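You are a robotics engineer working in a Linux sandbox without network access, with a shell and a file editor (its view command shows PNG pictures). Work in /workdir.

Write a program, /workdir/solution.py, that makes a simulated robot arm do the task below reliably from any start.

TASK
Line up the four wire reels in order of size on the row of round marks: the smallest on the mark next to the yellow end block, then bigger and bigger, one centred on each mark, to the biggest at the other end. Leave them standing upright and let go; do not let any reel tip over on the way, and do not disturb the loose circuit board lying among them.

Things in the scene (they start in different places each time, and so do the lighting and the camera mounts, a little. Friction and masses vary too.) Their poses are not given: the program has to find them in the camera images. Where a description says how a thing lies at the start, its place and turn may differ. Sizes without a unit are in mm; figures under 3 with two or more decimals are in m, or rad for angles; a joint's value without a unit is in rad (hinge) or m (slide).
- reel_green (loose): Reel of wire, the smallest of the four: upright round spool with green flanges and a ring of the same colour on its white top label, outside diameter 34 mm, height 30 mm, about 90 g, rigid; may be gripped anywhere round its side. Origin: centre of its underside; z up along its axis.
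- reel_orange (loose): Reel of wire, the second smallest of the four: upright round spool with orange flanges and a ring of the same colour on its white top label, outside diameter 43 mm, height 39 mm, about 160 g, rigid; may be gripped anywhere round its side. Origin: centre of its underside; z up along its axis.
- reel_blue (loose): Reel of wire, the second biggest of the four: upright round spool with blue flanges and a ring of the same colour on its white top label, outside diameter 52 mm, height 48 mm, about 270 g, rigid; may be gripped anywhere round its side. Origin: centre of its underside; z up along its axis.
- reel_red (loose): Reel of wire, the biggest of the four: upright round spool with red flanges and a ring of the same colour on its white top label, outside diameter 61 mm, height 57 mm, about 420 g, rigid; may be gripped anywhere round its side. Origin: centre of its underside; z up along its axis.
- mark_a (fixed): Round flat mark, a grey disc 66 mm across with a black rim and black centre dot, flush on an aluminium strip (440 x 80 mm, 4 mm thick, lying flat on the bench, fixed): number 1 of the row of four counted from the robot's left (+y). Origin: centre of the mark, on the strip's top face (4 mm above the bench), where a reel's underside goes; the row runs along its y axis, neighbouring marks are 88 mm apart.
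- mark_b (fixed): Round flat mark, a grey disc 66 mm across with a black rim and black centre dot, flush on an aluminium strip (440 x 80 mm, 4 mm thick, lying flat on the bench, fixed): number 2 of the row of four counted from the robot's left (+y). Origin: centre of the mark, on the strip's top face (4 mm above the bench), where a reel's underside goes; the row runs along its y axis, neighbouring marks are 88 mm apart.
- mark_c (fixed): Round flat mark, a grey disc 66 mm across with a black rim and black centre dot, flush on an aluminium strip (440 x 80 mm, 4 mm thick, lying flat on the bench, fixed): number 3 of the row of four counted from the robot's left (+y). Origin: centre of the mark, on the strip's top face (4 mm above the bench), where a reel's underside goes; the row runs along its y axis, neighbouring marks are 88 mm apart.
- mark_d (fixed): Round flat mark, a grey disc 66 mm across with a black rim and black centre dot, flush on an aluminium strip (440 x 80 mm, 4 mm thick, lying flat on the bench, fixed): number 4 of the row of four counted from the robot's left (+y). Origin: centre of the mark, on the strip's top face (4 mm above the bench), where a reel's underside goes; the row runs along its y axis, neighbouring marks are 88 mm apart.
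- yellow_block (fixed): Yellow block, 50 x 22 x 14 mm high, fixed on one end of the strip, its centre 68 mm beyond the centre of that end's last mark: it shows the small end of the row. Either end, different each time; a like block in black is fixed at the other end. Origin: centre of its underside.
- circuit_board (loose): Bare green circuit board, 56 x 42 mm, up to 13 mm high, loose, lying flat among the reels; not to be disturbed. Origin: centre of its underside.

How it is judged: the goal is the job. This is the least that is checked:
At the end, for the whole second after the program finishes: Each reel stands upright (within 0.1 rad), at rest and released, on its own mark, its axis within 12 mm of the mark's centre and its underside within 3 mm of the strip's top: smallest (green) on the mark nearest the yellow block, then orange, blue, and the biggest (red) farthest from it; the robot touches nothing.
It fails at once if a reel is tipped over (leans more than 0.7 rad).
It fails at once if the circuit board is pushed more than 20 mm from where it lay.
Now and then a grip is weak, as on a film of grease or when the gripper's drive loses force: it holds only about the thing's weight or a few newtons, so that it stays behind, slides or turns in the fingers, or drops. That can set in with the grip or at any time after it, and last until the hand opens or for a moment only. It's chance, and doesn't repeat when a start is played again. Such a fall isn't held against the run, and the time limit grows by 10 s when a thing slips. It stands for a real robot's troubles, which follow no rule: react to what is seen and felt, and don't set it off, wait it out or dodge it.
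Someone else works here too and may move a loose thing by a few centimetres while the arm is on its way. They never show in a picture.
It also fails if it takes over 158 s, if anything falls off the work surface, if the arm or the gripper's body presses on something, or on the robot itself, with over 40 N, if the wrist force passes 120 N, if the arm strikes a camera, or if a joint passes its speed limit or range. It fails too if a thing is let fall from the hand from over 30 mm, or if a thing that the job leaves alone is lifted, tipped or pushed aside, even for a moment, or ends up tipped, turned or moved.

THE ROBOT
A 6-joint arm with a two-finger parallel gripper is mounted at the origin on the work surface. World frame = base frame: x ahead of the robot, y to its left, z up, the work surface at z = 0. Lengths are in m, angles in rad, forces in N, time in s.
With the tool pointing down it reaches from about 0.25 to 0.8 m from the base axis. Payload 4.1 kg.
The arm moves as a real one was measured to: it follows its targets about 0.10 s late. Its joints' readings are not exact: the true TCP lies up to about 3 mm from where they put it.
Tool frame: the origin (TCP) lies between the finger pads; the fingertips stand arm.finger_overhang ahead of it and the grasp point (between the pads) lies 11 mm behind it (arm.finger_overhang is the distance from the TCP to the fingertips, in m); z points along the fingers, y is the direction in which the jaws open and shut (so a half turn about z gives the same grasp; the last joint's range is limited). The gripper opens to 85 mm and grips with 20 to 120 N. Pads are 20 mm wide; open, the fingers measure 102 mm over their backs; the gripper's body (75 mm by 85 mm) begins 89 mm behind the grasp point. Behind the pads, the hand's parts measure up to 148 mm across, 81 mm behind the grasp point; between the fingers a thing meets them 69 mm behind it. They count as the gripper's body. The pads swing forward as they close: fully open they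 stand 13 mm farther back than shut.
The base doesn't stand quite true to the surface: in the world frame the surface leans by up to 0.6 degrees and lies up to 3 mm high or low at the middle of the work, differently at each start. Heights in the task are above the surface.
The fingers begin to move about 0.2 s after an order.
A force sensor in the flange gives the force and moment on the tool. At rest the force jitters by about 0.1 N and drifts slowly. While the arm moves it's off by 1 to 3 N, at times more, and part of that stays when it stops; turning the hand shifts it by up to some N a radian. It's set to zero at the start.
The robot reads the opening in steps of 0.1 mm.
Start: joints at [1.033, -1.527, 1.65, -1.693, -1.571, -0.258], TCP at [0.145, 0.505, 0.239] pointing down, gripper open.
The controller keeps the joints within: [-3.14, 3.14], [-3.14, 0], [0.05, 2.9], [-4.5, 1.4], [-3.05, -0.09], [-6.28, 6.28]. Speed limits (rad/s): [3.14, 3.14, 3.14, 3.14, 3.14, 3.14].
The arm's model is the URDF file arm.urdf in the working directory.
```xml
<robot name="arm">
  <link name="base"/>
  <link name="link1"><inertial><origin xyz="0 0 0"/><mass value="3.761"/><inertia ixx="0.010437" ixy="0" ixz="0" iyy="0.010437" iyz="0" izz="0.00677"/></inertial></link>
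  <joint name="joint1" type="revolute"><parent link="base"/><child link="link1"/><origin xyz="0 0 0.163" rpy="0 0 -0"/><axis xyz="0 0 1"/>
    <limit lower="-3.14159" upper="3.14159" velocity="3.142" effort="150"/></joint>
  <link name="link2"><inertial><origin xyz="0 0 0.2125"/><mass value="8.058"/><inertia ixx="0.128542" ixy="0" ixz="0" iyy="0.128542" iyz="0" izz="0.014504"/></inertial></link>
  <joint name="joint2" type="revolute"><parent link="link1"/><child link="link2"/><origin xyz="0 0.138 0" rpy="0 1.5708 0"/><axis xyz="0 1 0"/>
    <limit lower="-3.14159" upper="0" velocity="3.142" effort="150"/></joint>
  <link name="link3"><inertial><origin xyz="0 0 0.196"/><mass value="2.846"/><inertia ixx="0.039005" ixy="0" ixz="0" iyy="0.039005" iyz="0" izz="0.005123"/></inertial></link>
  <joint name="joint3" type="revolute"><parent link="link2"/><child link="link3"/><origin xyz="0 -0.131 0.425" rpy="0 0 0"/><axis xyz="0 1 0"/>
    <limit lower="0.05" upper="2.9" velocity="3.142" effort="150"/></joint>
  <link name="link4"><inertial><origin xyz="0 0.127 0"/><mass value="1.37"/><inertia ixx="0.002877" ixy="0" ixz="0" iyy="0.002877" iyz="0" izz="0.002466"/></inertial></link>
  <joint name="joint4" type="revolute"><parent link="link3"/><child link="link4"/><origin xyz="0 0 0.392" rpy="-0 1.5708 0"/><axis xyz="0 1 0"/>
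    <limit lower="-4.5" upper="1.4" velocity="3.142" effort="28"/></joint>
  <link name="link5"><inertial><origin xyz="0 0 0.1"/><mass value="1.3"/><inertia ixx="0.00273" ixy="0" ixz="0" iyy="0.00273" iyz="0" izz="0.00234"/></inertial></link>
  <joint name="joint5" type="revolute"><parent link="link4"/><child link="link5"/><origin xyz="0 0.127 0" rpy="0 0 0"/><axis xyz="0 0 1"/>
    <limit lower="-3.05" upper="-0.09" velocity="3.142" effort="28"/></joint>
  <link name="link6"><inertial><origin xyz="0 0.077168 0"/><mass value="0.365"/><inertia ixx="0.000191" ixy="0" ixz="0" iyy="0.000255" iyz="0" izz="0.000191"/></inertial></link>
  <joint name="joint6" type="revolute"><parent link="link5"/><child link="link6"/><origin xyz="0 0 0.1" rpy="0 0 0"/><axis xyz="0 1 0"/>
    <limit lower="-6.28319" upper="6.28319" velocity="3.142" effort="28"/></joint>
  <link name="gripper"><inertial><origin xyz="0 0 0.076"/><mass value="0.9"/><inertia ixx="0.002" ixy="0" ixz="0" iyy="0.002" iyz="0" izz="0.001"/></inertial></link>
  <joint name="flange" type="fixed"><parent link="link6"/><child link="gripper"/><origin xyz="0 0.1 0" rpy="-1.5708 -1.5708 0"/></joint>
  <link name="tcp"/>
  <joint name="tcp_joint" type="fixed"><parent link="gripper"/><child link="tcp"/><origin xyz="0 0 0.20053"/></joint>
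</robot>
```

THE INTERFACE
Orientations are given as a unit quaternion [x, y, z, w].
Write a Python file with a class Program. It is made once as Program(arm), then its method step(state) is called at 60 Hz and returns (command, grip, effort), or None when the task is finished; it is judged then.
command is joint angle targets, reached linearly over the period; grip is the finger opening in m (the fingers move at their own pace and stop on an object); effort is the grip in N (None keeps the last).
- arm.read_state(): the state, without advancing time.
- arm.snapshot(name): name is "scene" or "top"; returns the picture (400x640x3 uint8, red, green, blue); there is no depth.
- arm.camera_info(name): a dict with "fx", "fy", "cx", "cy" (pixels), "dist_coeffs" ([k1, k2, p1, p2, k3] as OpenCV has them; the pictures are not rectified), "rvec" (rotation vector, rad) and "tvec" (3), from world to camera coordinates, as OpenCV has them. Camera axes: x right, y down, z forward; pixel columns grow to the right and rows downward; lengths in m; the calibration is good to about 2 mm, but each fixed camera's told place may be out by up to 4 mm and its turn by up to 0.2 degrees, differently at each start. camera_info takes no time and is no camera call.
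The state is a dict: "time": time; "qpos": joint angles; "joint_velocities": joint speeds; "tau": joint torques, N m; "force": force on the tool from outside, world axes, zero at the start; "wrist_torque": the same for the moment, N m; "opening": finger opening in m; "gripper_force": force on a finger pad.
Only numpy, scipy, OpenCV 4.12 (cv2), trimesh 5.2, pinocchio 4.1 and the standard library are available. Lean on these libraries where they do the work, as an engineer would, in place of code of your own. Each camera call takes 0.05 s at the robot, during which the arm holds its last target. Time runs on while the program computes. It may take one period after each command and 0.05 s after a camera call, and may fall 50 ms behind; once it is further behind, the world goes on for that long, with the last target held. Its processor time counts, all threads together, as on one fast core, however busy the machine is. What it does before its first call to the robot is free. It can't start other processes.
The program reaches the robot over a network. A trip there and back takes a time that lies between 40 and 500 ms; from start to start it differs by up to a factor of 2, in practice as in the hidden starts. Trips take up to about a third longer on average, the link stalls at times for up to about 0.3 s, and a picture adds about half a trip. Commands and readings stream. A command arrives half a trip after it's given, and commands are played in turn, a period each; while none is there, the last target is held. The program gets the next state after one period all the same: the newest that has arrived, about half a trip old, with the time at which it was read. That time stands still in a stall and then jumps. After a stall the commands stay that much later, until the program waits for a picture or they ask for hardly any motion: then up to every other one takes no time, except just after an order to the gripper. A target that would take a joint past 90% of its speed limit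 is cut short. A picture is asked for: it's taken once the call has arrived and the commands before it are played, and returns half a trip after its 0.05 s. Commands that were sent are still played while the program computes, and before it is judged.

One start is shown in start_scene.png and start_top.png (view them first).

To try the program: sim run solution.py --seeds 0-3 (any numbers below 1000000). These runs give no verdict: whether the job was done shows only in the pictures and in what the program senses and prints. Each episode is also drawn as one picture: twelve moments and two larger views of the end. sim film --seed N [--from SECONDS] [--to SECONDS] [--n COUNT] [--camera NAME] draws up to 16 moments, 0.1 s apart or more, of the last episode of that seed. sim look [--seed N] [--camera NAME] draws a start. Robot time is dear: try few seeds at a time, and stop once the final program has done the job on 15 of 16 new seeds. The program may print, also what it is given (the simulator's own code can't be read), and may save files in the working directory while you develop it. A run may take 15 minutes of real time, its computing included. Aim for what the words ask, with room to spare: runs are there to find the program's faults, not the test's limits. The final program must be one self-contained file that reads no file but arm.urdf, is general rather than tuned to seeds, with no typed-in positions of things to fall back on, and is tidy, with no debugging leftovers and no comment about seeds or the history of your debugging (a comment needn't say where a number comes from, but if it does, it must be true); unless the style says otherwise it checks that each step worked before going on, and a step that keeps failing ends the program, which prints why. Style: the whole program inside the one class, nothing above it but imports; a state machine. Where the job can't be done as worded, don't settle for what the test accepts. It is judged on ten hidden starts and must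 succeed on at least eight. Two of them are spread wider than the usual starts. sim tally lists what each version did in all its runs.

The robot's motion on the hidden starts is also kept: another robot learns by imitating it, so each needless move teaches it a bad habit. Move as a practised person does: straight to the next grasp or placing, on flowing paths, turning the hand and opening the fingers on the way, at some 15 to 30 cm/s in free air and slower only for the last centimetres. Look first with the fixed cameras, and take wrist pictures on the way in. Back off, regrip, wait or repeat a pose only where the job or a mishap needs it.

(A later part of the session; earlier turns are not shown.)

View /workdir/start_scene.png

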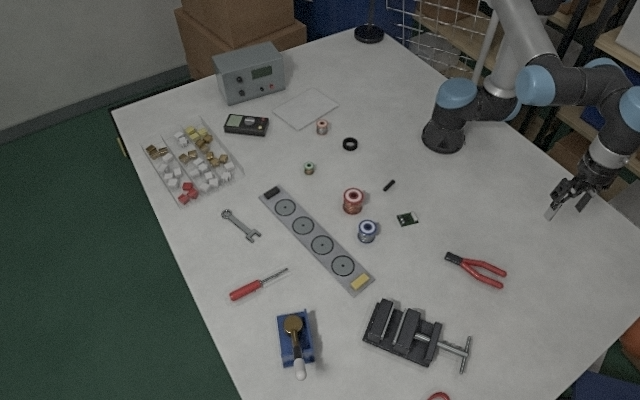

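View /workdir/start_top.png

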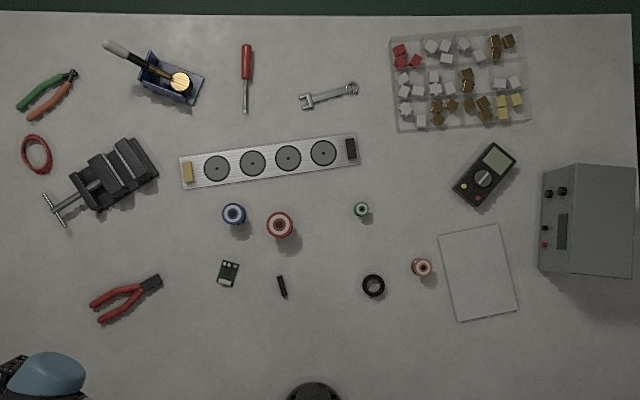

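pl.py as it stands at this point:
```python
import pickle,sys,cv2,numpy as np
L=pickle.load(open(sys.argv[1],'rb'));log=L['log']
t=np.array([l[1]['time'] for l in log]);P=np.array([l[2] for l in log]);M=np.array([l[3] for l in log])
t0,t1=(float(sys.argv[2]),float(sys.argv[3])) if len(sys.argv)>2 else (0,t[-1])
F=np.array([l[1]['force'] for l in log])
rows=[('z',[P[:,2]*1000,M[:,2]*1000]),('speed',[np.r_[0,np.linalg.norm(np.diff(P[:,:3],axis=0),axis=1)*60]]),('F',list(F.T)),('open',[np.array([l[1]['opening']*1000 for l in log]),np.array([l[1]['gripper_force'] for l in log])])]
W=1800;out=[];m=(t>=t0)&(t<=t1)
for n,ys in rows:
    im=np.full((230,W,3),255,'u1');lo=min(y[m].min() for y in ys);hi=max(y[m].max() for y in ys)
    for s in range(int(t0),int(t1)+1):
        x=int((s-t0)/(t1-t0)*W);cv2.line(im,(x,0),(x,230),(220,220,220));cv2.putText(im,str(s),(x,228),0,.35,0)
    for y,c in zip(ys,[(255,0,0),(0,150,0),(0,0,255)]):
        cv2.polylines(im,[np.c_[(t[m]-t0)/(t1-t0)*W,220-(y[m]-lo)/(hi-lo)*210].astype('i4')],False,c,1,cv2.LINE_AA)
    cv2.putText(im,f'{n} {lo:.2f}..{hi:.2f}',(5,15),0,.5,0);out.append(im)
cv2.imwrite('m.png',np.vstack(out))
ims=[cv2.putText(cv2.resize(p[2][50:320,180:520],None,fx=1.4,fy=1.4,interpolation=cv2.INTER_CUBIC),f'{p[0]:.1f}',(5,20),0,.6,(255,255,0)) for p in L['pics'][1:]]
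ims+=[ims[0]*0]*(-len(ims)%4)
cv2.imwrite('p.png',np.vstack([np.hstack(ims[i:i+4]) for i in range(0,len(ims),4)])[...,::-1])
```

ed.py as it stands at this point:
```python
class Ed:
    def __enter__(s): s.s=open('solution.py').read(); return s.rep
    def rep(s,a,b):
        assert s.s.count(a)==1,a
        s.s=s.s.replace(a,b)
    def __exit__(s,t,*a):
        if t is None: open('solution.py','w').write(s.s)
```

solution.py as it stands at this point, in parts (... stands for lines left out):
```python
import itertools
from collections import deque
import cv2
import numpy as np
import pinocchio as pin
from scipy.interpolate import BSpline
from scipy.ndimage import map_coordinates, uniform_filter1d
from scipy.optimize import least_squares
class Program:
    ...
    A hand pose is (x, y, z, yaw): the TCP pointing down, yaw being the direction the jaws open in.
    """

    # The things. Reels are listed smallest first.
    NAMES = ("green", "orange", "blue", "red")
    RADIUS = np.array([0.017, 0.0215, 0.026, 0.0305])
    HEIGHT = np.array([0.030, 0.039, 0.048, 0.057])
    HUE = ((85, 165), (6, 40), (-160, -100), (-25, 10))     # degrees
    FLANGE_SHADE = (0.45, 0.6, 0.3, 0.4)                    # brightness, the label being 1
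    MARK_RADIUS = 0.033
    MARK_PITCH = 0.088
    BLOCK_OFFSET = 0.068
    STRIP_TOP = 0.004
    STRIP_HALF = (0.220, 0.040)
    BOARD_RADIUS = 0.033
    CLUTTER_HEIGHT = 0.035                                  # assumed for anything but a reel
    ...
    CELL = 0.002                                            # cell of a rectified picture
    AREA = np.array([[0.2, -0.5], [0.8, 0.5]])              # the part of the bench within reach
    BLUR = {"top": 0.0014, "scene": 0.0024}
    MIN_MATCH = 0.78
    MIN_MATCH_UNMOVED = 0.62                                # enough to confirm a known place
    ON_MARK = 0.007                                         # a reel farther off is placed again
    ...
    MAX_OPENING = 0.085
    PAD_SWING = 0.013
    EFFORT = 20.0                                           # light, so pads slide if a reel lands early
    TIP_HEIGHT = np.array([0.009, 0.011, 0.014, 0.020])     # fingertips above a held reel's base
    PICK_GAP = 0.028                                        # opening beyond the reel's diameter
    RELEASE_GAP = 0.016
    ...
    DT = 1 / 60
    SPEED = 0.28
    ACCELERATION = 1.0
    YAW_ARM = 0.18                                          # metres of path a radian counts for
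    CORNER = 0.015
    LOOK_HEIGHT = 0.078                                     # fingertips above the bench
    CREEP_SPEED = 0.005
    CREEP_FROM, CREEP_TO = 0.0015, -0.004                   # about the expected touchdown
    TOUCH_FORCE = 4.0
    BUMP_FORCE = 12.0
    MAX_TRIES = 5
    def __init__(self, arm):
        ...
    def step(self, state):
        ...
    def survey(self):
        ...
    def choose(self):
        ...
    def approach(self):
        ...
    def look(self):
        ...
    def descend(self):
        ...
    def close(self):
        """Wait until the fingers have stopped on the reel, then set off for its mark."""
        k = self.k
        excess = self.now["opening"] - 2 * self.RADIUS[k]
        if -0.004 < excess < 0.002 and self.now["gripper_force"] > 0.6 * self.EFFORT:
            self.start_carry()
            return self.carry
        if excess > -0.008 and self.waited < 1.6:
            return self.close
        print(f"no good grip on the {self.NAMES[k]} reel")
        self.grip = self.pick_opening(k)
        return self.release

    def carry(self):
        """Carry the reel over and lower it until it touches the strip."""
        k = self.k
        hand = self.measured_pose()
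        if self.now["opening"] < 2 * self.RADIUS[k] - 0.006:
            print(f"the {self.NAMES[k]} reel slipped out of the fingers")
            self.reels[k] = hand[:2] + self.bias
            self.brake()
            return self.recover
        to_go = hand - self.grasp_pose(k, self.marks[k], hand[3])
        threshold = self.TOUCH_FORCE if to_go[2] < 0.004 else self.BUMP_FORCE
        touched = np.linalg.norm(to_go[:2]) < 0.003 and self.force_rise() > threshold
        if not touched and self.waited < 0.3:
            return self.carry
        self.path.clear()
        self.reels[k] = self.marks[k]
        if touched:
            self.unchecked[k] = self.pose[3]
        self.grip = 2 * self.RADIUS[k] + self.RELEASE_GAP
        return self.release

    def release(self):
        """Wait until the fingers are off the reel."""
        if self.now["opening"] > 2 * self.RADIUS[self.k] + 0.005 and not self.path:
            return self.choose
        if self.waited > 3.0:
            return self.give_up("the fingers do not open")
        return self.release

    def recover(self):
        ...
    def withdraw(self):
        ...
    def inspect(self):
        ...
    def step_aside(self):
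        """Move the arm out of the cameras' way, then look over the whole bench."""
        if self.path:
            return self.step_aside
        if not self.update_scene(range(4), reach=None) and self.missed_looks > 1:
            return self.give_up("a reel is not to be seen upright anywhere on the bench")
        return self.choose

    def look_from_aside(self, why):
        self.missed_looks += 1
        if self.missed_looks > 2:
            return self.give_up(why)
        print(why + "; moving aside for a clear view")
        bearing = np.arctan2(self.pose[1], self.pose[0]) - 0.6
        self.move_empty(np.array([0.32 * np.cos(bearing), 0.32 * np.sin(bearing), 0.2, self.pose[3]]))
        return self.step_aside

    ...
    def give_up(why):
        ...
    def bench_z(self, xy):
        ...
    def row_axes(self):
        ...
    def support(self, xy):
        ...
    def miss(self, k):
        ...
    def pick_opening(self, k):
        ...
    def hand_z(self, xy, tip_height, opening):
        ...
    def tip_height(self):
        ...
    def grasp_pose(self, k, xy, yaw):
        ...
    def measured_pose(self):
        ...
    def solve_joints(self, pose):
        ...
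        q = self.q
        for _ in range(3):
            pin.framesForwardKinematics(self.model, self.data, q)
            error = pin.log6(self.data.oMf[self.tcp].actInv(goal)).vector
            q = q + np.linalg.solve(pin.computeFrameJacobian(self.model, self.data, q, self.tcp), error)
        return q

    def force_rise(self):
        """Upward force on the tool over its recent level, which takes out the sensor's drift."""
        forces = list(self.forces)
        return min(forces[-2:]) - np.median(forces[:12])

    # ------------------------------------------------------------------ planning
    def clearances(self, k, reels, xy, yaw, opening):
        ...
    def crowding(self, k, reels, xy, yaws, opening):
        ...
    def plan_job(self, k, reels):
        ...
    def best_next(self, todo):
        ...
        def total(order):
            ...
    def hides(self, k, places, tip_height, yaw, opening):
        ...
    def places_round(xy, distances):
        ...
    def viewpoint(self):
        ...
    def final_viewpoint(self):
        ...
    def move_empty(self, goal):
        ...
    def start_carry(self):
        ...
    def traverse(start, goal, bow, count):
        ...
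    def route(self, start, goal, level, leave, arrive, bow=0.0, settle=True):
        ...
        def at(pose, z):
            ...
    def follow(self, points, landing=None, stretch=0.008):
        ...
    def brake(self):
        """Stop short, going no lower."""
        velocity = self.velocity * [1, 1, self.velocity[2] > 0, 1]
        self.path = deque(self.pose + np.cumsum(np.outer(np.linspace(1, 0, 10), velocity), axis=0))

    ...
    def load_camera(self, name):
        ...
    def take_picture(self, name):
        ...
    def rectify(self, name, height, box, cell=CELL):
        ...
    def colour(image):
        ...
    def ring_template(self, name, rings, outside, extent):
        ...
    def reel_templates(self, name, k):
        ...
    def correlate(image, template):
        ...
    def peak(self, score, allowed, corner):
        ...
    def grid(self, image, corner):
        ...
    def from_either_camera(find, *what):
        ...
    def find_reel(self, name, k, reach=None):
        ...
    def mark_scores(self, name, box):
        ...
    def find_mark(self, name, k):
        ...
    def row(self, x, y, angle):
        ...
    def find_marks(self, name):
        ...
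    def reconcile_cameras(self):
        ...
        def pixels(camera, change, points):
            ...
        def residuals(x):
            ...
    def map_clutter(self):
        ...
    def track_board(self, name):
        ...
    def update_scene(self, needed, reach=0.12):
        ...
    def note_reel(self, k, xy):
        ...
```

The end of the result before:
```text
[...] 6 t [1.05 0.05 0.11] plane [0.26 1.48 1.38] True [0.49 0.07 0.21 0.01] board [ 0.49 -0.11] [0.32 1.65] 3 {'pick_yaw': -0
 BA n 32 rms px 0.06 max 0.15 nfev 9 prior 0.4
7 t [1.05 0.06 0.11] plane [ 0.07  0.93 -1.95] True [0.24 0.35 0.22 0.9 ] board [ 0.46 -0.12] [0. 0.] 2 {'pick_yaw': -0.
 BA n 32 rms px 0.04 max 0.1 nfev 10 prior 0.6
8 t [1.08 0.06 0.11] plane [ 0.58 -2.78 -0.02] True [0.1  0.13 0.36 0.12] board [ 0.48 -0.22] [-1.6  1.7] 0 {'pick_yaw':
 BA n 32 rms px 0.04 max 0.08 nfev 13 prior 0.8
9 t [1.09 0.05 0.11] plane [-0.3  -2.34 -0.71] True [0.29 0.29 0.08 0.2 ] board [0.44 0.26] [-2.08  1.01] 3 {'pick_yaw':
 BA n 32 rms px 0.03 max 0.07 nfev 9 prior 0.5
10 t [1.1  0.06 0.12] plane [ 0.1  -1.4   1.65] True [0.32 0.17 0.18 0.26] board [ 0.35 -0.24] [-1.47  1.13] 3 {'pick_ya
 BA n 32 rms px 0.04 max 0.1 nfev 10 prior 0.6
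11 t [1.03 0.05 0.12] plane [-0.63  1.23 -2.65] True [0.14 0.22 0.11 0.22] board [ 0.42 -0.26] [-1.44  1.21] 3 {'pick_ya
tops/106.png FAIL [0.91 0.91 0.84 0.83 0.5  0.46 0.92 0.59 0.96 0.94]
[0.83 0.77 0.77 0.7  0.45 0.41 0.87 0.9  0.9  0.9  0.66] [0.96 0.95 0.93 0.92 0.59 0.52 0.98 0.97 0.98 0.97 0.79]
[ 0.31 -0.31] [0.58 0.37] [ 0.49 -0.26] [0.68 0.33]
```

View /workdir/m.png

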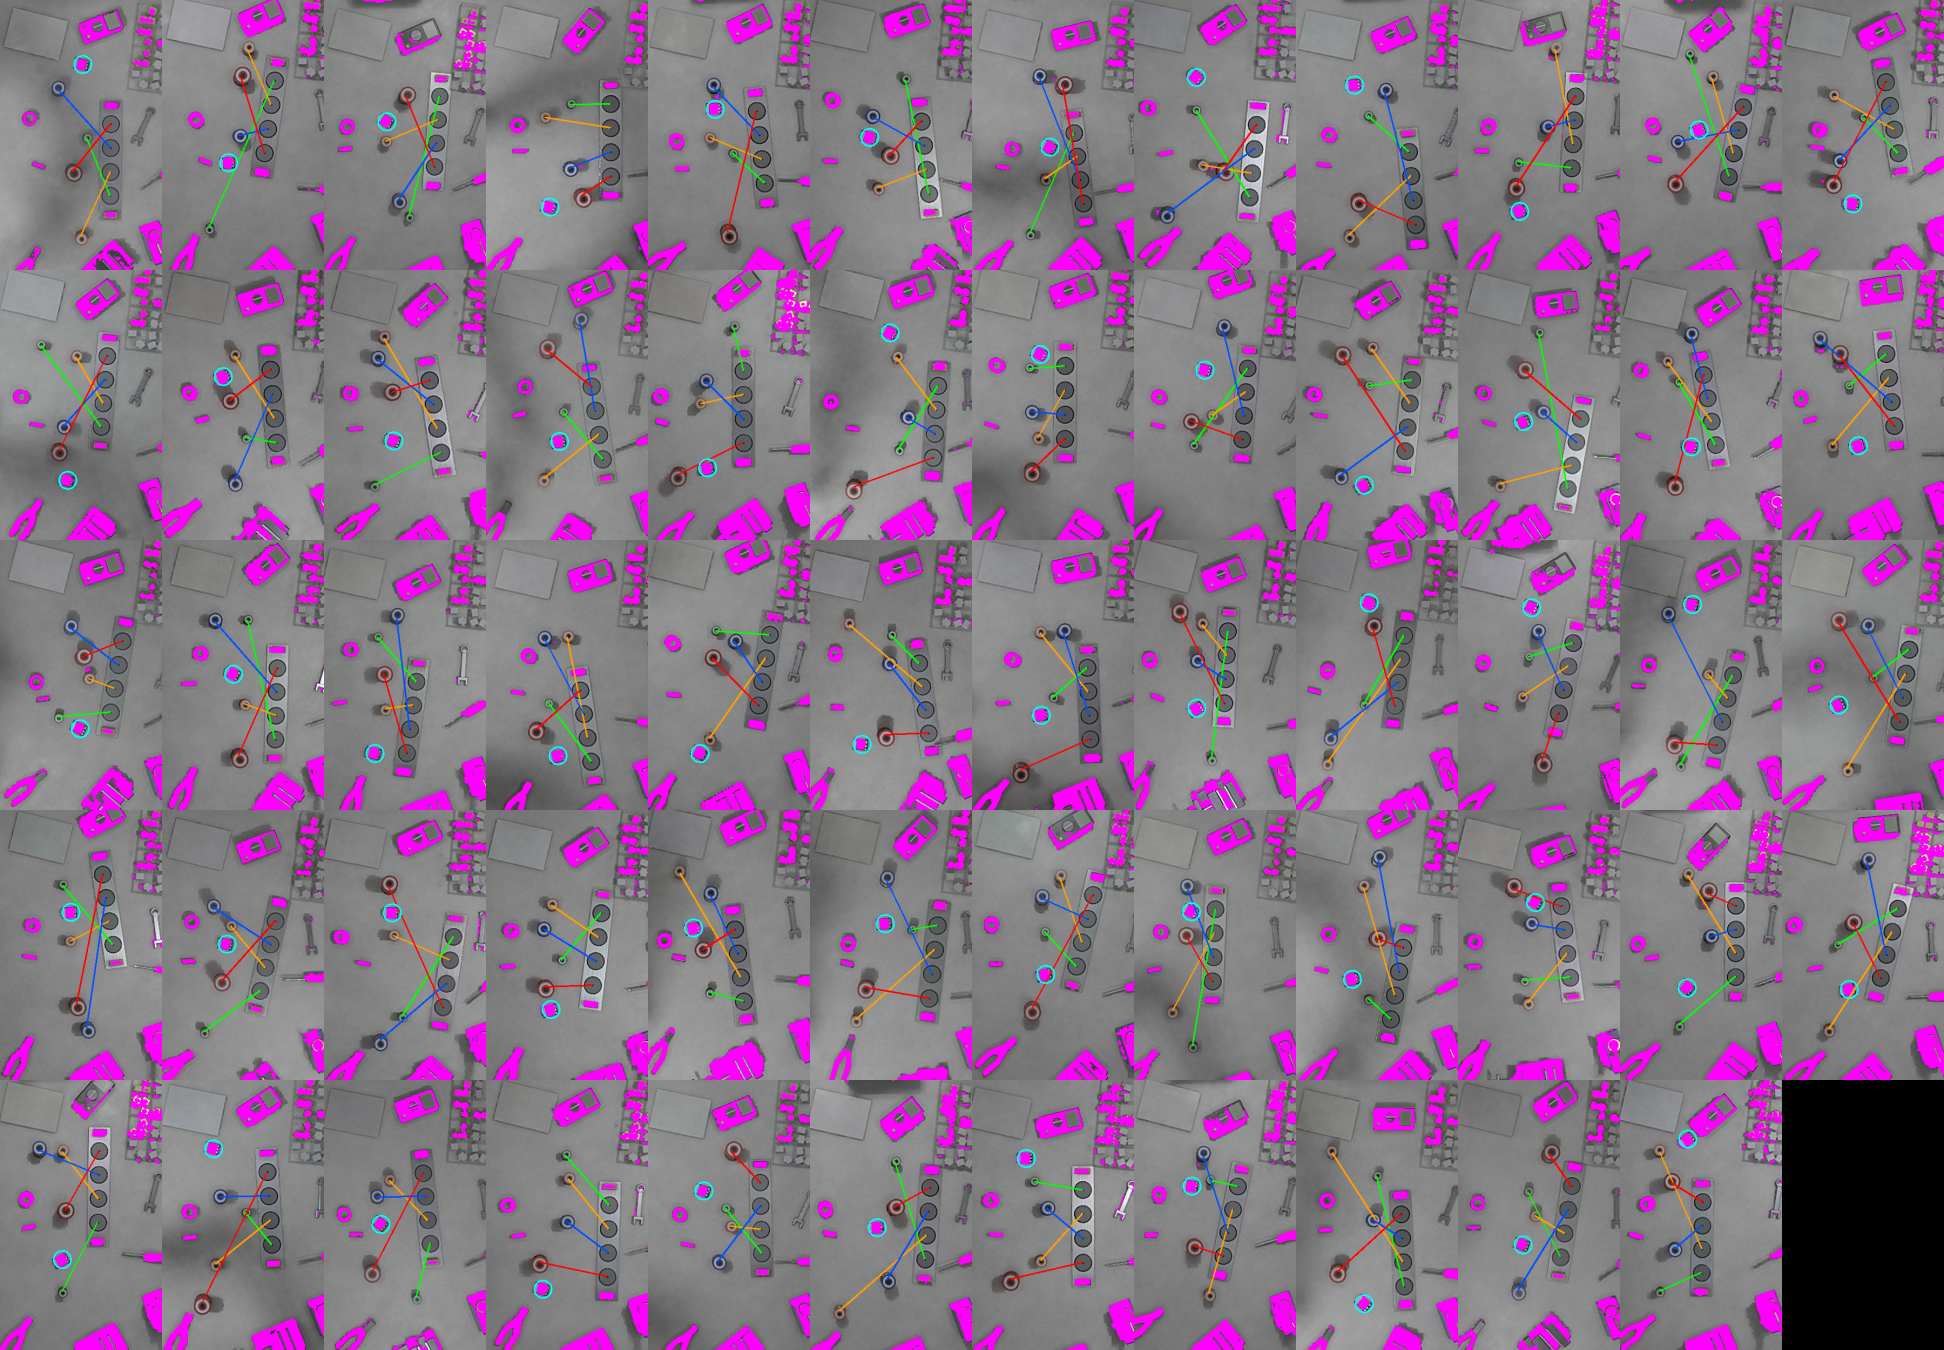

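```bash
cd /workdir; cat > v6.py <<'E'
exec(open('off.py').read().split('ims=[]')[0])
D=[pickle.load(open(f,'rb')) for f in sorted(glob.glob('data/cap*'))];d=D[3];H=[]
for f in sorted(glob.glob('tops/*')):
    d['top']=cv2.imread(f)[...,::-1].copy();p=Program(A(d));p.take_picture('top');r=[]
    for k in range(4):
        image,c=p.rectify('top',p.HEIGHT[k],p.AREA);pl,gl=p.templates['top',k]
        av=cv2.filter2D(image,-1,pl[1]/pl[1].sum());h,s=p.colour(av);lo,hi=p.HUE[k]
        b,xy=p.peak(p.correlate(image,pl),(h>lo-20)&(h<hi+20),c);u,v=((xy-c)/p.CELL).round().astype(int);r+=[b,h[v,u],s[v,u]]
    H.append(r)
    if '106' in f: print(np.array(r))
print(np.min(H,0),np.max(H,0),sep='\n');H=np.array(H);print(np.sort(H[:,4]),np.sort(H[:,10]))
cv2.imwrite('m.png',cv2.resize(cv2.imread('tops/106.png'),None,fx=2.5,fy=2.5))
E
python3 v6.py
```

View /workdir/m.png

```text
[   0.92  146.47    0.07    0.96    5.65    0.16    0.96 -131.17    0.22    0.94   -5.67    0.23]
[   0.87  117.73    0.06    0.87    5.65    0.12    0.9  -140.13    0.11    0.9    -6.37    0.14]
[   0.98  146.47    0.13    0.97   21.24    0.24    0.98 -126.65    0.23    0.97    4.82    0.29]
[ 5.65  8.26  8.93  9.16  9.19  9.25 10.09 10.22 10.5  10.92 10.97 11.51 11.63 11.7  11.71 11.92 12.46 12.5  12.68 12.9  12.9  12.98 13.   13.29 13.44 13.45 13.47 13.68 13.69 13.89 13.94 14.23 14.28
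 14.56 14.69 14.83 14.99 15.11 15.19 15.26 15.47 15.56 15.56 15.81 15.82 15.88 16.59 16.85 16.98 17.66 17.73 18.13 18.42 18.54 18.6  18.95 19.85 20.19 21.06 21.24] [-6.37 -5.68 -5.67 -5.24 -5.   -4.44 -4.33 -3.88 -3.17 -2.95 -2.84 -2.38 -2.37 -2.25 -2.04 -1.95 -1.91 -1.86 -1.84 -1.64 -1.62 -1.6  -1.4  -1.31 -1.13 -1.05 -0.97 -0.96 -0.92 -0.84 -0.68 -0.29 -0.21
 -0.17 -0.01  0.01  0.1   0.11  0.16  0.3   0.45  0.61  1.13  1.15  1.63  1.96  2.11  2.12  2.2   2.41  2.59  2.64  2.91  2.97  3.07  3.35  3.62  4.24  4.33  4.82]
```

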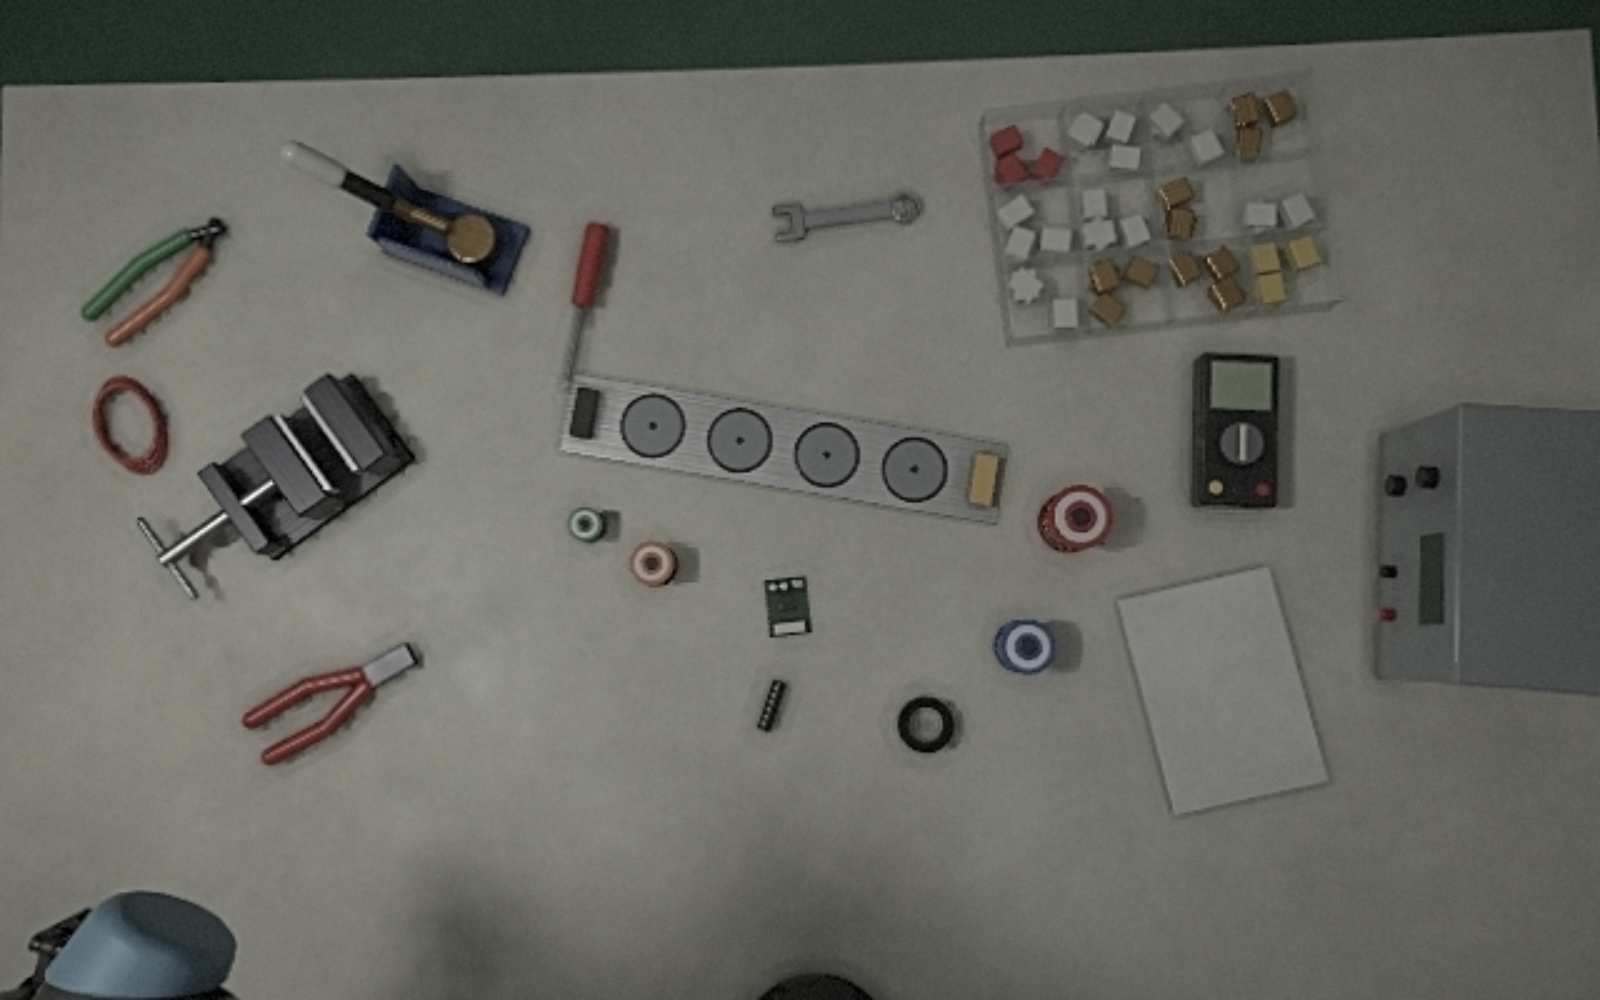

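```bash
cd /workdir; sed -i 's/((85, 165), (6, 40), (-160, -100), (-25, 10))     #/((80, 175), (-8, 45), (-165, -100), (-25, 18))    #/' solution.py; cat > v7.py <<'E'
exec(open('off.py').read().split('ims=[]')[0])
solution.least_squares=ls
D=[pickle.load(open(f,'rb')) for f in sorted(glob.glob('data/cap*'))]
def test(p,n):
    r=[]
    for k in range(4):
        image,c=p.rectify(n,p.HEIGHT[k],p.AREA);pl,gl=p.templates[n,k]
        av=cv2.filter2D(image,-1,pl[1]/pl[1].sum());h,s=p.colour(av);lo,hi=p.HUE[k]
        sc=np.maximum(p.correlate(image,pl),p.correlate(image,gl)*(av.mean(2)>.95));al=(h>lo)&(h<hi)&(s>.03)
        b,xy=p.peak(sc,al,c);b2,x2=p.peak(sc,al&(np.linalg.norm(p.grid(image,c)-xy,axis=-1)>.015),c);r+=[b,b2]
        if b2>.72 or b<.8: print(n,k,round(b,2),xy,round(b2,2),x2)
    return r
H=[]
for d in D: p=Program(A(d));p.take_picture('scene');H.append(test(p,'scene'))
print(np.min(H,0),np.max(H,0),sep='\n');H=[]
d=D[3]
for f in sorted(glob.glob('tops/*')):
    d['top']=cv2.imread(f)[...,::-1].copy();p=Program(A(d));p.take_picture('top');H.append(test(p,'top'))
print(np.min(H,0),np.max(H,0),sep='\n')
E
python3 v7.py
```

```text
[0.86 0.41 0.91 0.61 0.9  0.43 0.88 0.4 ]
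[0.94 0.64 0.97 0.7  0.98 0.65 0.98 0.68]
top 1 0.96 [0.44 0.08] 0.73 [ 0.61 -0.17]
[0.87 0.31 0.9  0.44 0.9  0.32 0.9  0.29]
[0.98 0.5  0.97 0.73 0.98 0.67 0.97 0.63]
```

```bash
cd /workdir; cat > inj.py <<'E'
import numpy as np
nd={};exec(open('/workdir/dev.py').read(),nd)
class Program(nd['Program']):
    n=0;dropped=();until=0
    def grasp_pose(s,k,xy,yaw):
        p=super().grasp_pose(k,xy,yaw)
        if s.state.__name__=='look' and k in(1,3): p[2]+=.014
        return p
    def step(s,st):
        r=super().step(st)
        if r is None: return r
        s.n+=1
        if s.state.__name__=='carry' and s.k in(0,2) and s.k not in s.dropped and np.linalg.norm(s.pose[:2]-s.marks[s.k])<(.11 if s.k==0 else .16) and np.linalg.norm(s.velocity[:2])>.002:
            s.dropped+=(s.k,);s.until=s.n+8;print('inject drop',s.k,st['time'],s.job['lift'])
        if s.n<s.until: return r[0],2*s.RADIUS[s.k]+.003,r[2]
        return r
E
sim run inj.py --seeds 6,8 | sed "s/'blocked': 0.0, //"
```

```text
seed 6: ran (42.5 s, 0.76 s of it while the program computed)
  peaks (forces smoothed over 0.04 s; joint_speed as a share of its limit): {'wrist_N': 74.54, 'joint_speed': 0.26}
  printed:
    3.48 look->descend k=0 {'pick_yaw': -0.279, 'place_yaw': -0.279, 'bow': 0.0, 'lift': 0.03, 'cost': 0.209} bias [0. 0.] board [ 0.482 -0.221]
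    5.37 close->carry k=0 op 0.0326 gf 19.7
    inject drop 0 6.0333 0.03
    the green reel slipped out of the fingers
    6.14 carry->recover k=0 touch dz 22.6 rise 1.5
    7.42 look->descend k=0 {'pick_yaw': -0.279, 'place_yaw': -0.279, 'bow': 0.0, 'lift': 0.03, 'cost': 0.189} bias [0. 0.] board [ 0.482 -0.221]
    9.29 close->carry k=0 op 0.0326 gf 19.6
    11.66 carry->release k=0 touch dz -0.8 rise 4.4
    13.75 look->descend k=3 {'pick_yaw': -0.279, 'place_yaw': -0.279, 'bow': 0.0, 'lift': 0.046, 'cost': 0.185} bias [ 0.3 -0.1] board [ 0.482 -0.221]
    15.67 close->carry k=3 op 0.0597 gf 21.1
    17.40 carry->release k=3 touch dz 13.2 rise 18.5
    19.73 look->descend k=1 {'pick_yaw': -1.152, 'place_yaw': -1.152, 'bow': 0.03, 'lift': 0.037, 'cost': 0.4} bias [ 2.1 -0.6] board [ 0.481 -0.22 ]
    21.62 close->carry k=1 op 0.0416 gf 17.8
    the orange reel slipped out of the fingers
    22.32 carry->recover k=1 touch dz 28.9 rise 0.8
    23.58 look->descend k=1 {'pick_yaw': -1.065, 'place_yaw': -1.065, 'bow': 0.03, 'lift': 0.037, 'cost': 0.391} bias [ 2.1 -0.6] board [ 0.48 -0.22]
    25.44 close->carry k=1 op 0.0416 gf 17.8
    27.68 carry->release k=1 touch dz 12.5 rise 46.2
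    30.17 look->descend k=2 {'pick_yaw': -0.541, 'place_yaw': -0.541, 'bow': 0.0, 'lift': 0.043, 'cost': 0.321} bias [ 2.2 -0.7] board [ 0.482 -0.221]
    32.03 close->carry k=2 op 0.0510 gf 20.8
    inject drop 2 33.0417 0.043000000000000003
    the blue reel slipped out of the fingers
    33.79 carry->recover k=2 touch dz 39.9 rise 3.1
    the blue reel is 19 mm from where it was expected
    34.93 look->descend k=2 {'pick_yaw': -0.541, 'place_yaw': -0.541, 'bow': 0.0, 'lift': 0.043, 'cost': 0.088} bias [ 2.2 -0.7] board [ 0.482 -0.221]
    36.88 close->carry k=2 op 0.0509 gf 22.1
    38.83 carry->release k=2 touch dz -0.1 rise 4.6
    done; seen off centre by green 1.2 mm, orange 0.7 mm, blue 1.6 mm, red 3.2 mm
    /workdir/logs/1799216334660530101.pkl
seed 8: ran (35.37 s, 0.76 s of it while the program computed)
  peaks (forces smoothed over 0.04 s; joint_speed as a share of its limit): {'wrist_N': 70.32, 'joint_speed': 0.25}; upsets: ['reel_green was moved 16 mm at 3.7 s']
  printed:
    the green reel is 16 mm from where it was expected
    3.55 look->descend k=2 {'pick_yaw': -0.279, 'place_yaw': -0.279, 'bow': 0.0, 'lift': 0.043, 'cost': 0.241} bias [0. 0.] board [ 0.459 -0.125]
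    5.33 close->carry k=2 op 0.0510 gf 19.4
    inject drop 2 6.0167 0.043000000000000003
    the blue reel slipped out of the fingers
    6.67 carry->recover k=2 touch dz 39.1 rise 3.4
    the blue reel is 22 mm from where it was expected
    7.79 look->descend k=2 {'pick_yaw': -0.279, 'place_yaw': -0.279, 'bow': 0.0, 'lift': 0.043, 'cost': 0.095} bias [0. 0.] board [ 0.459 -0.125]
    9.54 close->carry k=2 op 0.0508 gf 21.6
    11.63 carry->release k=2 touch dz -0.1 rise 4.1
    13.65 look->descend k=3 {'pick_yaw': -0.279, 'place_yaw': -0.279, 'bow': 0.03, 'lift': 0.046, 'cost': 0.218} bias [ 0.5 -0.1] board [ 0.459 -0.125]
    15.19 close->carry k=3 op 0.0597 gf 20.5
    16.85 carry->release k=3 touch dz 11.5 rise 56.9
    18.68 look->descend k=0 {'pick_yaw': -0.279, 'place_yaw': -0.279, 'bow': -0.06, 'lift': 0.03, 'cost': 0.488} bias [ 2.1 -0.6] board [ 0.459 -0.125]
    20.37 close->carry k=0 op 0.0324 gf 20.2
    inject drop 0 21.95 0.03
    the green reel slipped out of the fingers
    22.60 carry->recover k=0 touch dz 24.9 rise 1.2
    the green reel is 27 mm from where it was expected
    23.64 look->descend k=0 {'pick_yaw': -0.279, 'place_yaw': -0.279, 'bow': 0.0, 'lift': 0.03, 'cost': 0.051} bias [ 2.1 -0.6] board [ 0.459 -0.125]
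    25.38 close->carry k=0 op 0.0324 gf 20.0
    27.06 carry->release k=0 touch dz 0.0 rise 4.4
    28.90 look->descend k=1 {'pick_yaw': -0.279, 'place_yaw': -0.279, 'bow': 0.03, 'lift': 0.037, 'cost': 0.201} bias [ 1.3 -0.4] board [ 0.459 -0.125]
    30.52 close->carry k=1 op 0.0414 gf 19.8
    32.02 carry->release k=1 touch dz 11.9 rise 51.2
    done; seen off centre by green 1.5 mm, orange 2.2 mm, blue 0.9 mm, red 2.8 mm
    /workdir/logs/1799216300653381482.pkl
seed 6 drawn, picture: /workdir/pics/film_22_6.png
seed 8 drawn, picture: /workdir/pics/film_22_8.png
2 run
```

```bash
cd /workdir; python3 pl.py logs/1799216334660530101.pkl 4 29
```

View /workdir/m.png

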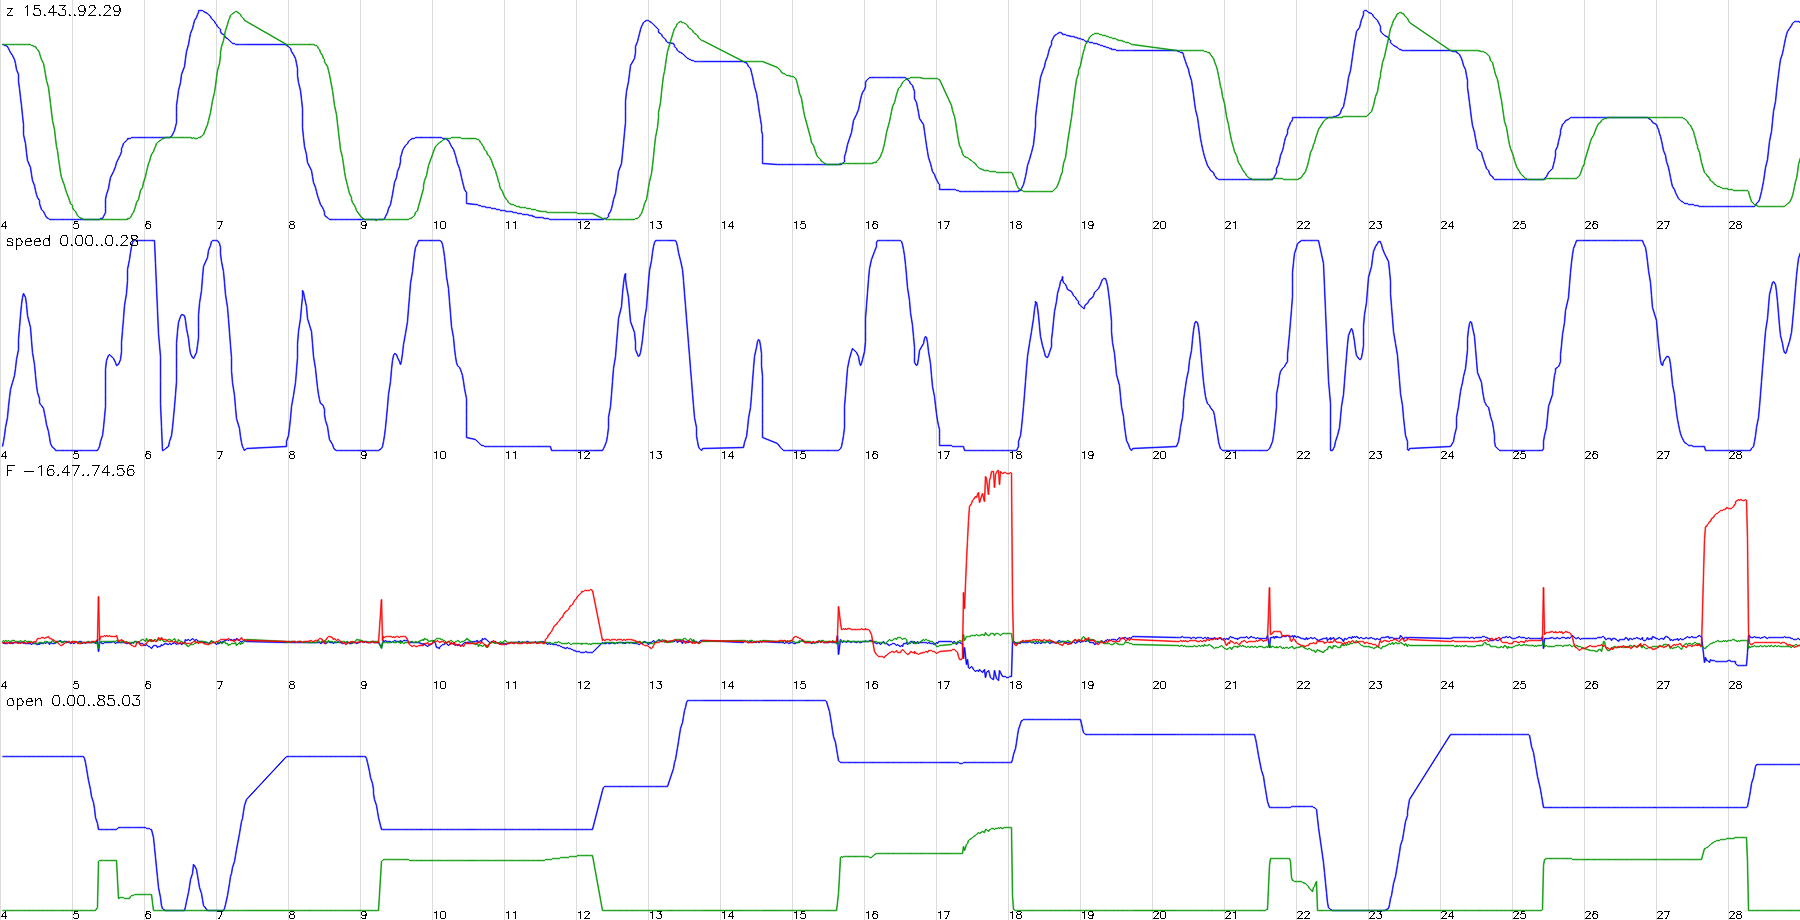

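```bash
cd /workdir; python3 - <<'E'
from ed import Ed
with Ed() as rep:
    rep('''        if self.now["opening"] < 2 * self.RADIUS[k] - 0.006:
            print(f"the {self.NAMES[k]} reel slipped out of the fingers")
            self.reels[k] = hand[:2] + self.bias
            self.brake()
            return self.recover
''','''        if self.hand_is_empty():
            return self.note_loss()
        lifting = self.pose[2] < self.job["level"] - 0.001 and np.linalg.norm(hand[:2] + self.bias - self.reels[k]) < 0.003
        if lifting and self.velocity[2] > 0 and not self.grip_is_firm():
            self.brake()
            return self.lift
''')
    rep('''    def release(self):''','''    def lift(self):
        """The grip felt weak at lift-off: go straight up, and carry on only if the reel came along."""
        if self.hand_is_empty():
            return self.note_loss()
        if self.path or (self.measured_pose()[2] < self.pose[2] - 0.001 and self.waited < 1.0):
            return self.lift
        self.start_carry()
        return self.carry

    def release(self):''')
    rep('''    def look_from_aside(self''','''    def note_loss(self):
        print(f"the {self.NAMES[self.k]} reel slipped out of the fingers")
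        self.reels[self.k] = self.measured_pose()[:2] + self.bias
        self.brake()
        return self.recover

    def look_from_aside(self''')
    rep('''self.now["gripper_force"] > 0.6 * self.EFFORT:''','''self.grip_is_firm():''')
    rep('''    def force_rise(self''','''    def grip_is_firm(self):
        return self.now["gripper_force"] > 0.65 * self.EFFORT

    def hand_is_empty(self):
        return self.now["opening"] < 2 * self.RADIUS[self.k] - 0.006

    def force_rise(self''')
    rep('''        """Stop short, going no lower."""
        velocity = self.velocity * [1, 1, self.velocity[2] > 0, 1]
        self.path = deque(self.pose + np.cumsum(np.outer(np.linspace(1, 0, 10), velocity), axis=0))
''','''        """Stop moving sideways or down; a rise that is under way is completed."""
        heights = np.maximum.accumulate([pose[2] for pose in (self.pose, *self.path)])
        count = max(10, np.searchsorted(heights, heights[-1] - 0.0002))
        poses = self.pose + np.outer(np.cumsum(np.maximum(1 - np.arange(count) / 10, 0)), self.velocity)
        poses[:, 2] = np.interp(np.arange(1, count + 1), np.arange(len(heights)), heights)
        self.path = deque(poses)
''')
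    rep('''        lifting = self.pose[2] < self.job["level"] - 0.001 and np.linalg.norm(hand[:2] + self.bias - self.reels[k]) < 0.003
        if lifting and self.velocity[2] > 0 and not self.grip_is_firm():
''','''        if hand[2] < self.job["pick_z"] + 0.010 < self.pose[2] and self.velocity[2] >= 0 and not self.grip_is_firm():
''')
    rep('''        if hand[2] < self.job["pick_z"] + 0.010 < self.pose[2] and self.velocity[2] >= 0 and not self.grip_is_firm():
''','''        lifted = hand - self.grasp_pose(k, self.reels[k], hand[3])
        if np.linalg.norm(lifted[:3]) < 0.010 and self.velocity[2] >= 0 and not self.grip_is_firm():
''')
E
sed -n 95,290p solution.py
```

```text
        self.waited = 0.0               # time in this state since its path ran out
        self.state = self.survey

    def step(self, state):
        self.now = state
        self.forces.append(state["force"][2])
        if self.q is None:
            self.q = np.array(state["qpos"])
            self.pose = self.measured_pose()
        following = self.state()
        if following is None:
            return None
        if following != self.state or self.path:
            self.waited = 0.0
        else:
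            self.waited += self.DT
        self.state = following
        pose = self.path.popleft() if self.path else self.pose
        self.velocity, self.pose = pose - self.pose, pose
        self.q = self.solve_joints(pose)
        return self.q.copy(), self.grip, self.EFFORT

    # ------------------------------------------------------------------ states

    def survey(self):
        """Find everything with both cameras before moving."""
        for camera in self.cameras:
            self.take_picture(camera)
        marks = self.from_either_camera(self.find_marks)
        reels = [self.from_either_camera(self.find_reel, k) for k in range(4)]
        if marks is None or any(reel is None for reel in reels):
            self.missed_looks += 1
            if self.missed_looks < self.MAX_TRIES:
                return self.survey
            return self.give_up("the marks and the four reels cannot all be found")
        self.missed_looks = 0
        self.marks, self.reels = marks, np.array(reels)
        self.reconcile_cameras()
        self.map_clutter()
        self.track_board("top")
        return self.choose

    def choose(self):
        """Set off for the next reel, or draw back if none is left."""
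        todo = [k for k in range(4) if self.miss(k) > self.ON_MARK]
        if not todo:
            self.move_empty(self.final_viewpoint())
            return self.withdraw
        self.k, self.job = self.best_next(todo)
        if self.tries[self.k] >= self.MAX_TRIES:
            return self.give_up(f"the {self.NAMES[self.k]} reel could not be put on its mark")
        self.move_empty(self.viewpoint())
        return self.approach

    def approach(self):
        """Travel to just above the reel, opening the fingers once clear of the others."""
        if self.tip_height() > self.HEIGHT.max() or not self.path:
            self.grip = self.pick_opening(self.k)
        return self.approach if self.path else self.look

    def look(self):
        """Look again just before reaching down: things may have been moved."""
        k = self.k
        if not self.update_scene([k]):
            return self.look_from_aside(f"the {self.NAMES[k]} reel is not to be seen upright")
        self.missed_looks = 0
        if self.miss(k) <= self.ON_MARK:
            return self.choose
        self.job = self.plan_job(k, self.reels)
        if self.job["blocked"]:
            self.tries[k] += 1
            return self.choose
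        goal = self.grasp_pose(k, self.reels[k], self.job["pick_yaw"])
        near = np.linalg.norm(self.reels - self.reels[k], axis=1) < 0.16
        clear = self.hand_z(goal[:2], self.HEIGHT[near].max() + 0.010, self.MAX_OPENING)
        level = self.hand_z(goal[:2], self.LOOK_HEIGHT, self.MAX_OPENING)
        self.follow(self.route(self.pose, goal, level, level, clear), landing=0.06)
        self.tries[k] += 1
        return self.descend

    def descend(self):
        """Lower the open fingers round the reel."""
        if self.force_rise() > self.BUMP_FORCE:
            print(f"bumped into something reaching for the {self.NAMES[self.k]} reel")
            self.path.clear()
            self.pose[2] = self.measured_pose()[2]
            return self.choose
        if len(self.path) * self.DT > 0.12:
            return self.descend
        self.grip = 0.0
        return self.close

    def close(self):
        """Wait until the fingers have stopped on the reel, then set off for its mark."""
        k = self.k
        excess = self.now["opening"] - 2 * self.RADIUS[k]
        if -0.004 < excess < 0.002 and self.grip_is_firm():
            self.start_carry()
            return self.carry
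        if excess > -0.008 and self.waited < 1.6:
            return self.close
        print(f"no good grip on the {self.NAMES[k]} reel")
        self.grip = self.pick_opening(k)
        return self.release

    def carry(self):
        """Carry the reel over and lower it until it touches the strip."""
        k = self.k
        hand = self.measured_pose()
        if self.hand_is_empty():
            return self.note_loss()
        lifted = hand - self.grasp_pose(k, self.reels[k], hand[3])
        if np.linalg.norm(lifted[:3]) < 0.010 and self.velocity[2] >= 0 and not self.grip_is_firm():
            self.brake()
            return self.lift
        to_go = hand - self.grasp_pose(k, self.marks[k], hand[3])
        threshold = self.TOUCH_FORCE if to_go[2] < 0.004 else self.BUMP_FORCE
        touched = np.linalg.norm(to_go[:2]) < 0.003 and self.force_rise() > threshold
        if not touched and self.waited < 0.3:
            return self.carry
        self.path.clear()
        self.reels[k] = self.marks[k]
        if touched:
            self.unchecked[k] = self.pose[3]
        self.grip = 2 * self.RADIUS[k] + self.RELEASE_GAP
        return self.release

    def lift(self):
        """The grip felt weak at lift-off: go straight up, and carry on only if the reel came along."""
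        if self.hand_is_empty():
            return self.note_loss()
        if self.path or (self.measured_pose()[2] < self.pose[2] - 0.001 and self.waited < 1.0):
            return self.lift
        self.start_carry()
        return self.carry

    def release(self):
        """Wait until the fingers are off the reel."""
        if self.now["opening"] > 2 * self.RADIUS[self.k] + 0.005 and not self.path:
            return self.choose
        if self.waited > 3.0:
            return self.give_up("the fingers do not open")
        return self.release

    def recover(self):
        """Come to rest after losing the reel."""
        return self.recover if self.path else self.choose

    def withdraw(self):
        """Draw back far enough for the camera to see the row."""
        return self.withdraw if self.path else self.inspect

    def inspect(self):
        """Check that every reel stands on its mark."""
        if not self.update_scene(range(4)):
            return self.look_from_aside("not every reel is to be seen upright")
        self.missed_looks = 0
        if any(self.miss(k) > self.ON_MARK for k in range(4)):
            return self.choose
        print("done; seen off centre by",
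              ", ".join(f"{self.NAMES[k]} {1000 * self.miss(k):.1f} mm" for k in range(4)))
        return None

    def step_aside(self):
        """Move the arm out of the cameras' way, then look over the whole bench."""
        if self.path:
            return self.step_aside
        if not self.update_scene(range(4), reach=None) and self.missed_looks > 1:
            return self.give_up("a reel is not to be seen upright anywhere on the bench")
        return self.choose

    def note_loss(self):
        print(f"the {self.NAMES[self.k]} reel slipped out of the fingers")
        self.reels[self.k] = self.measured_pose()[:2] + self.bias
        self.brake()
        return self.recover

    def look_from_aside(self, why):
        self.missed_looks += 1
        if self.missed_looks > 2:
            return self.give_up(why)
        print(why + "; moving aside for a clear view")
        bearing = np.arctan2(self.pose[1], self.pose[0]) - 0.6
        self.move_empty(np.array([0.32 * np.cos(bearing), 0.32 * np.sin(bearing), 0.2, self.pose[3]]))
        return self.step_aside

    @staticmethod
    def give_up(why):
        print("stopped:", why)
        return None

    # ------------------------------------------------------------------ geometry and sensing

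    def bench_z(self, xy):
        return self.plane[0] + (np.asarray(xy) - self.AREA.mean(0)) @ self.plane[1:]
```

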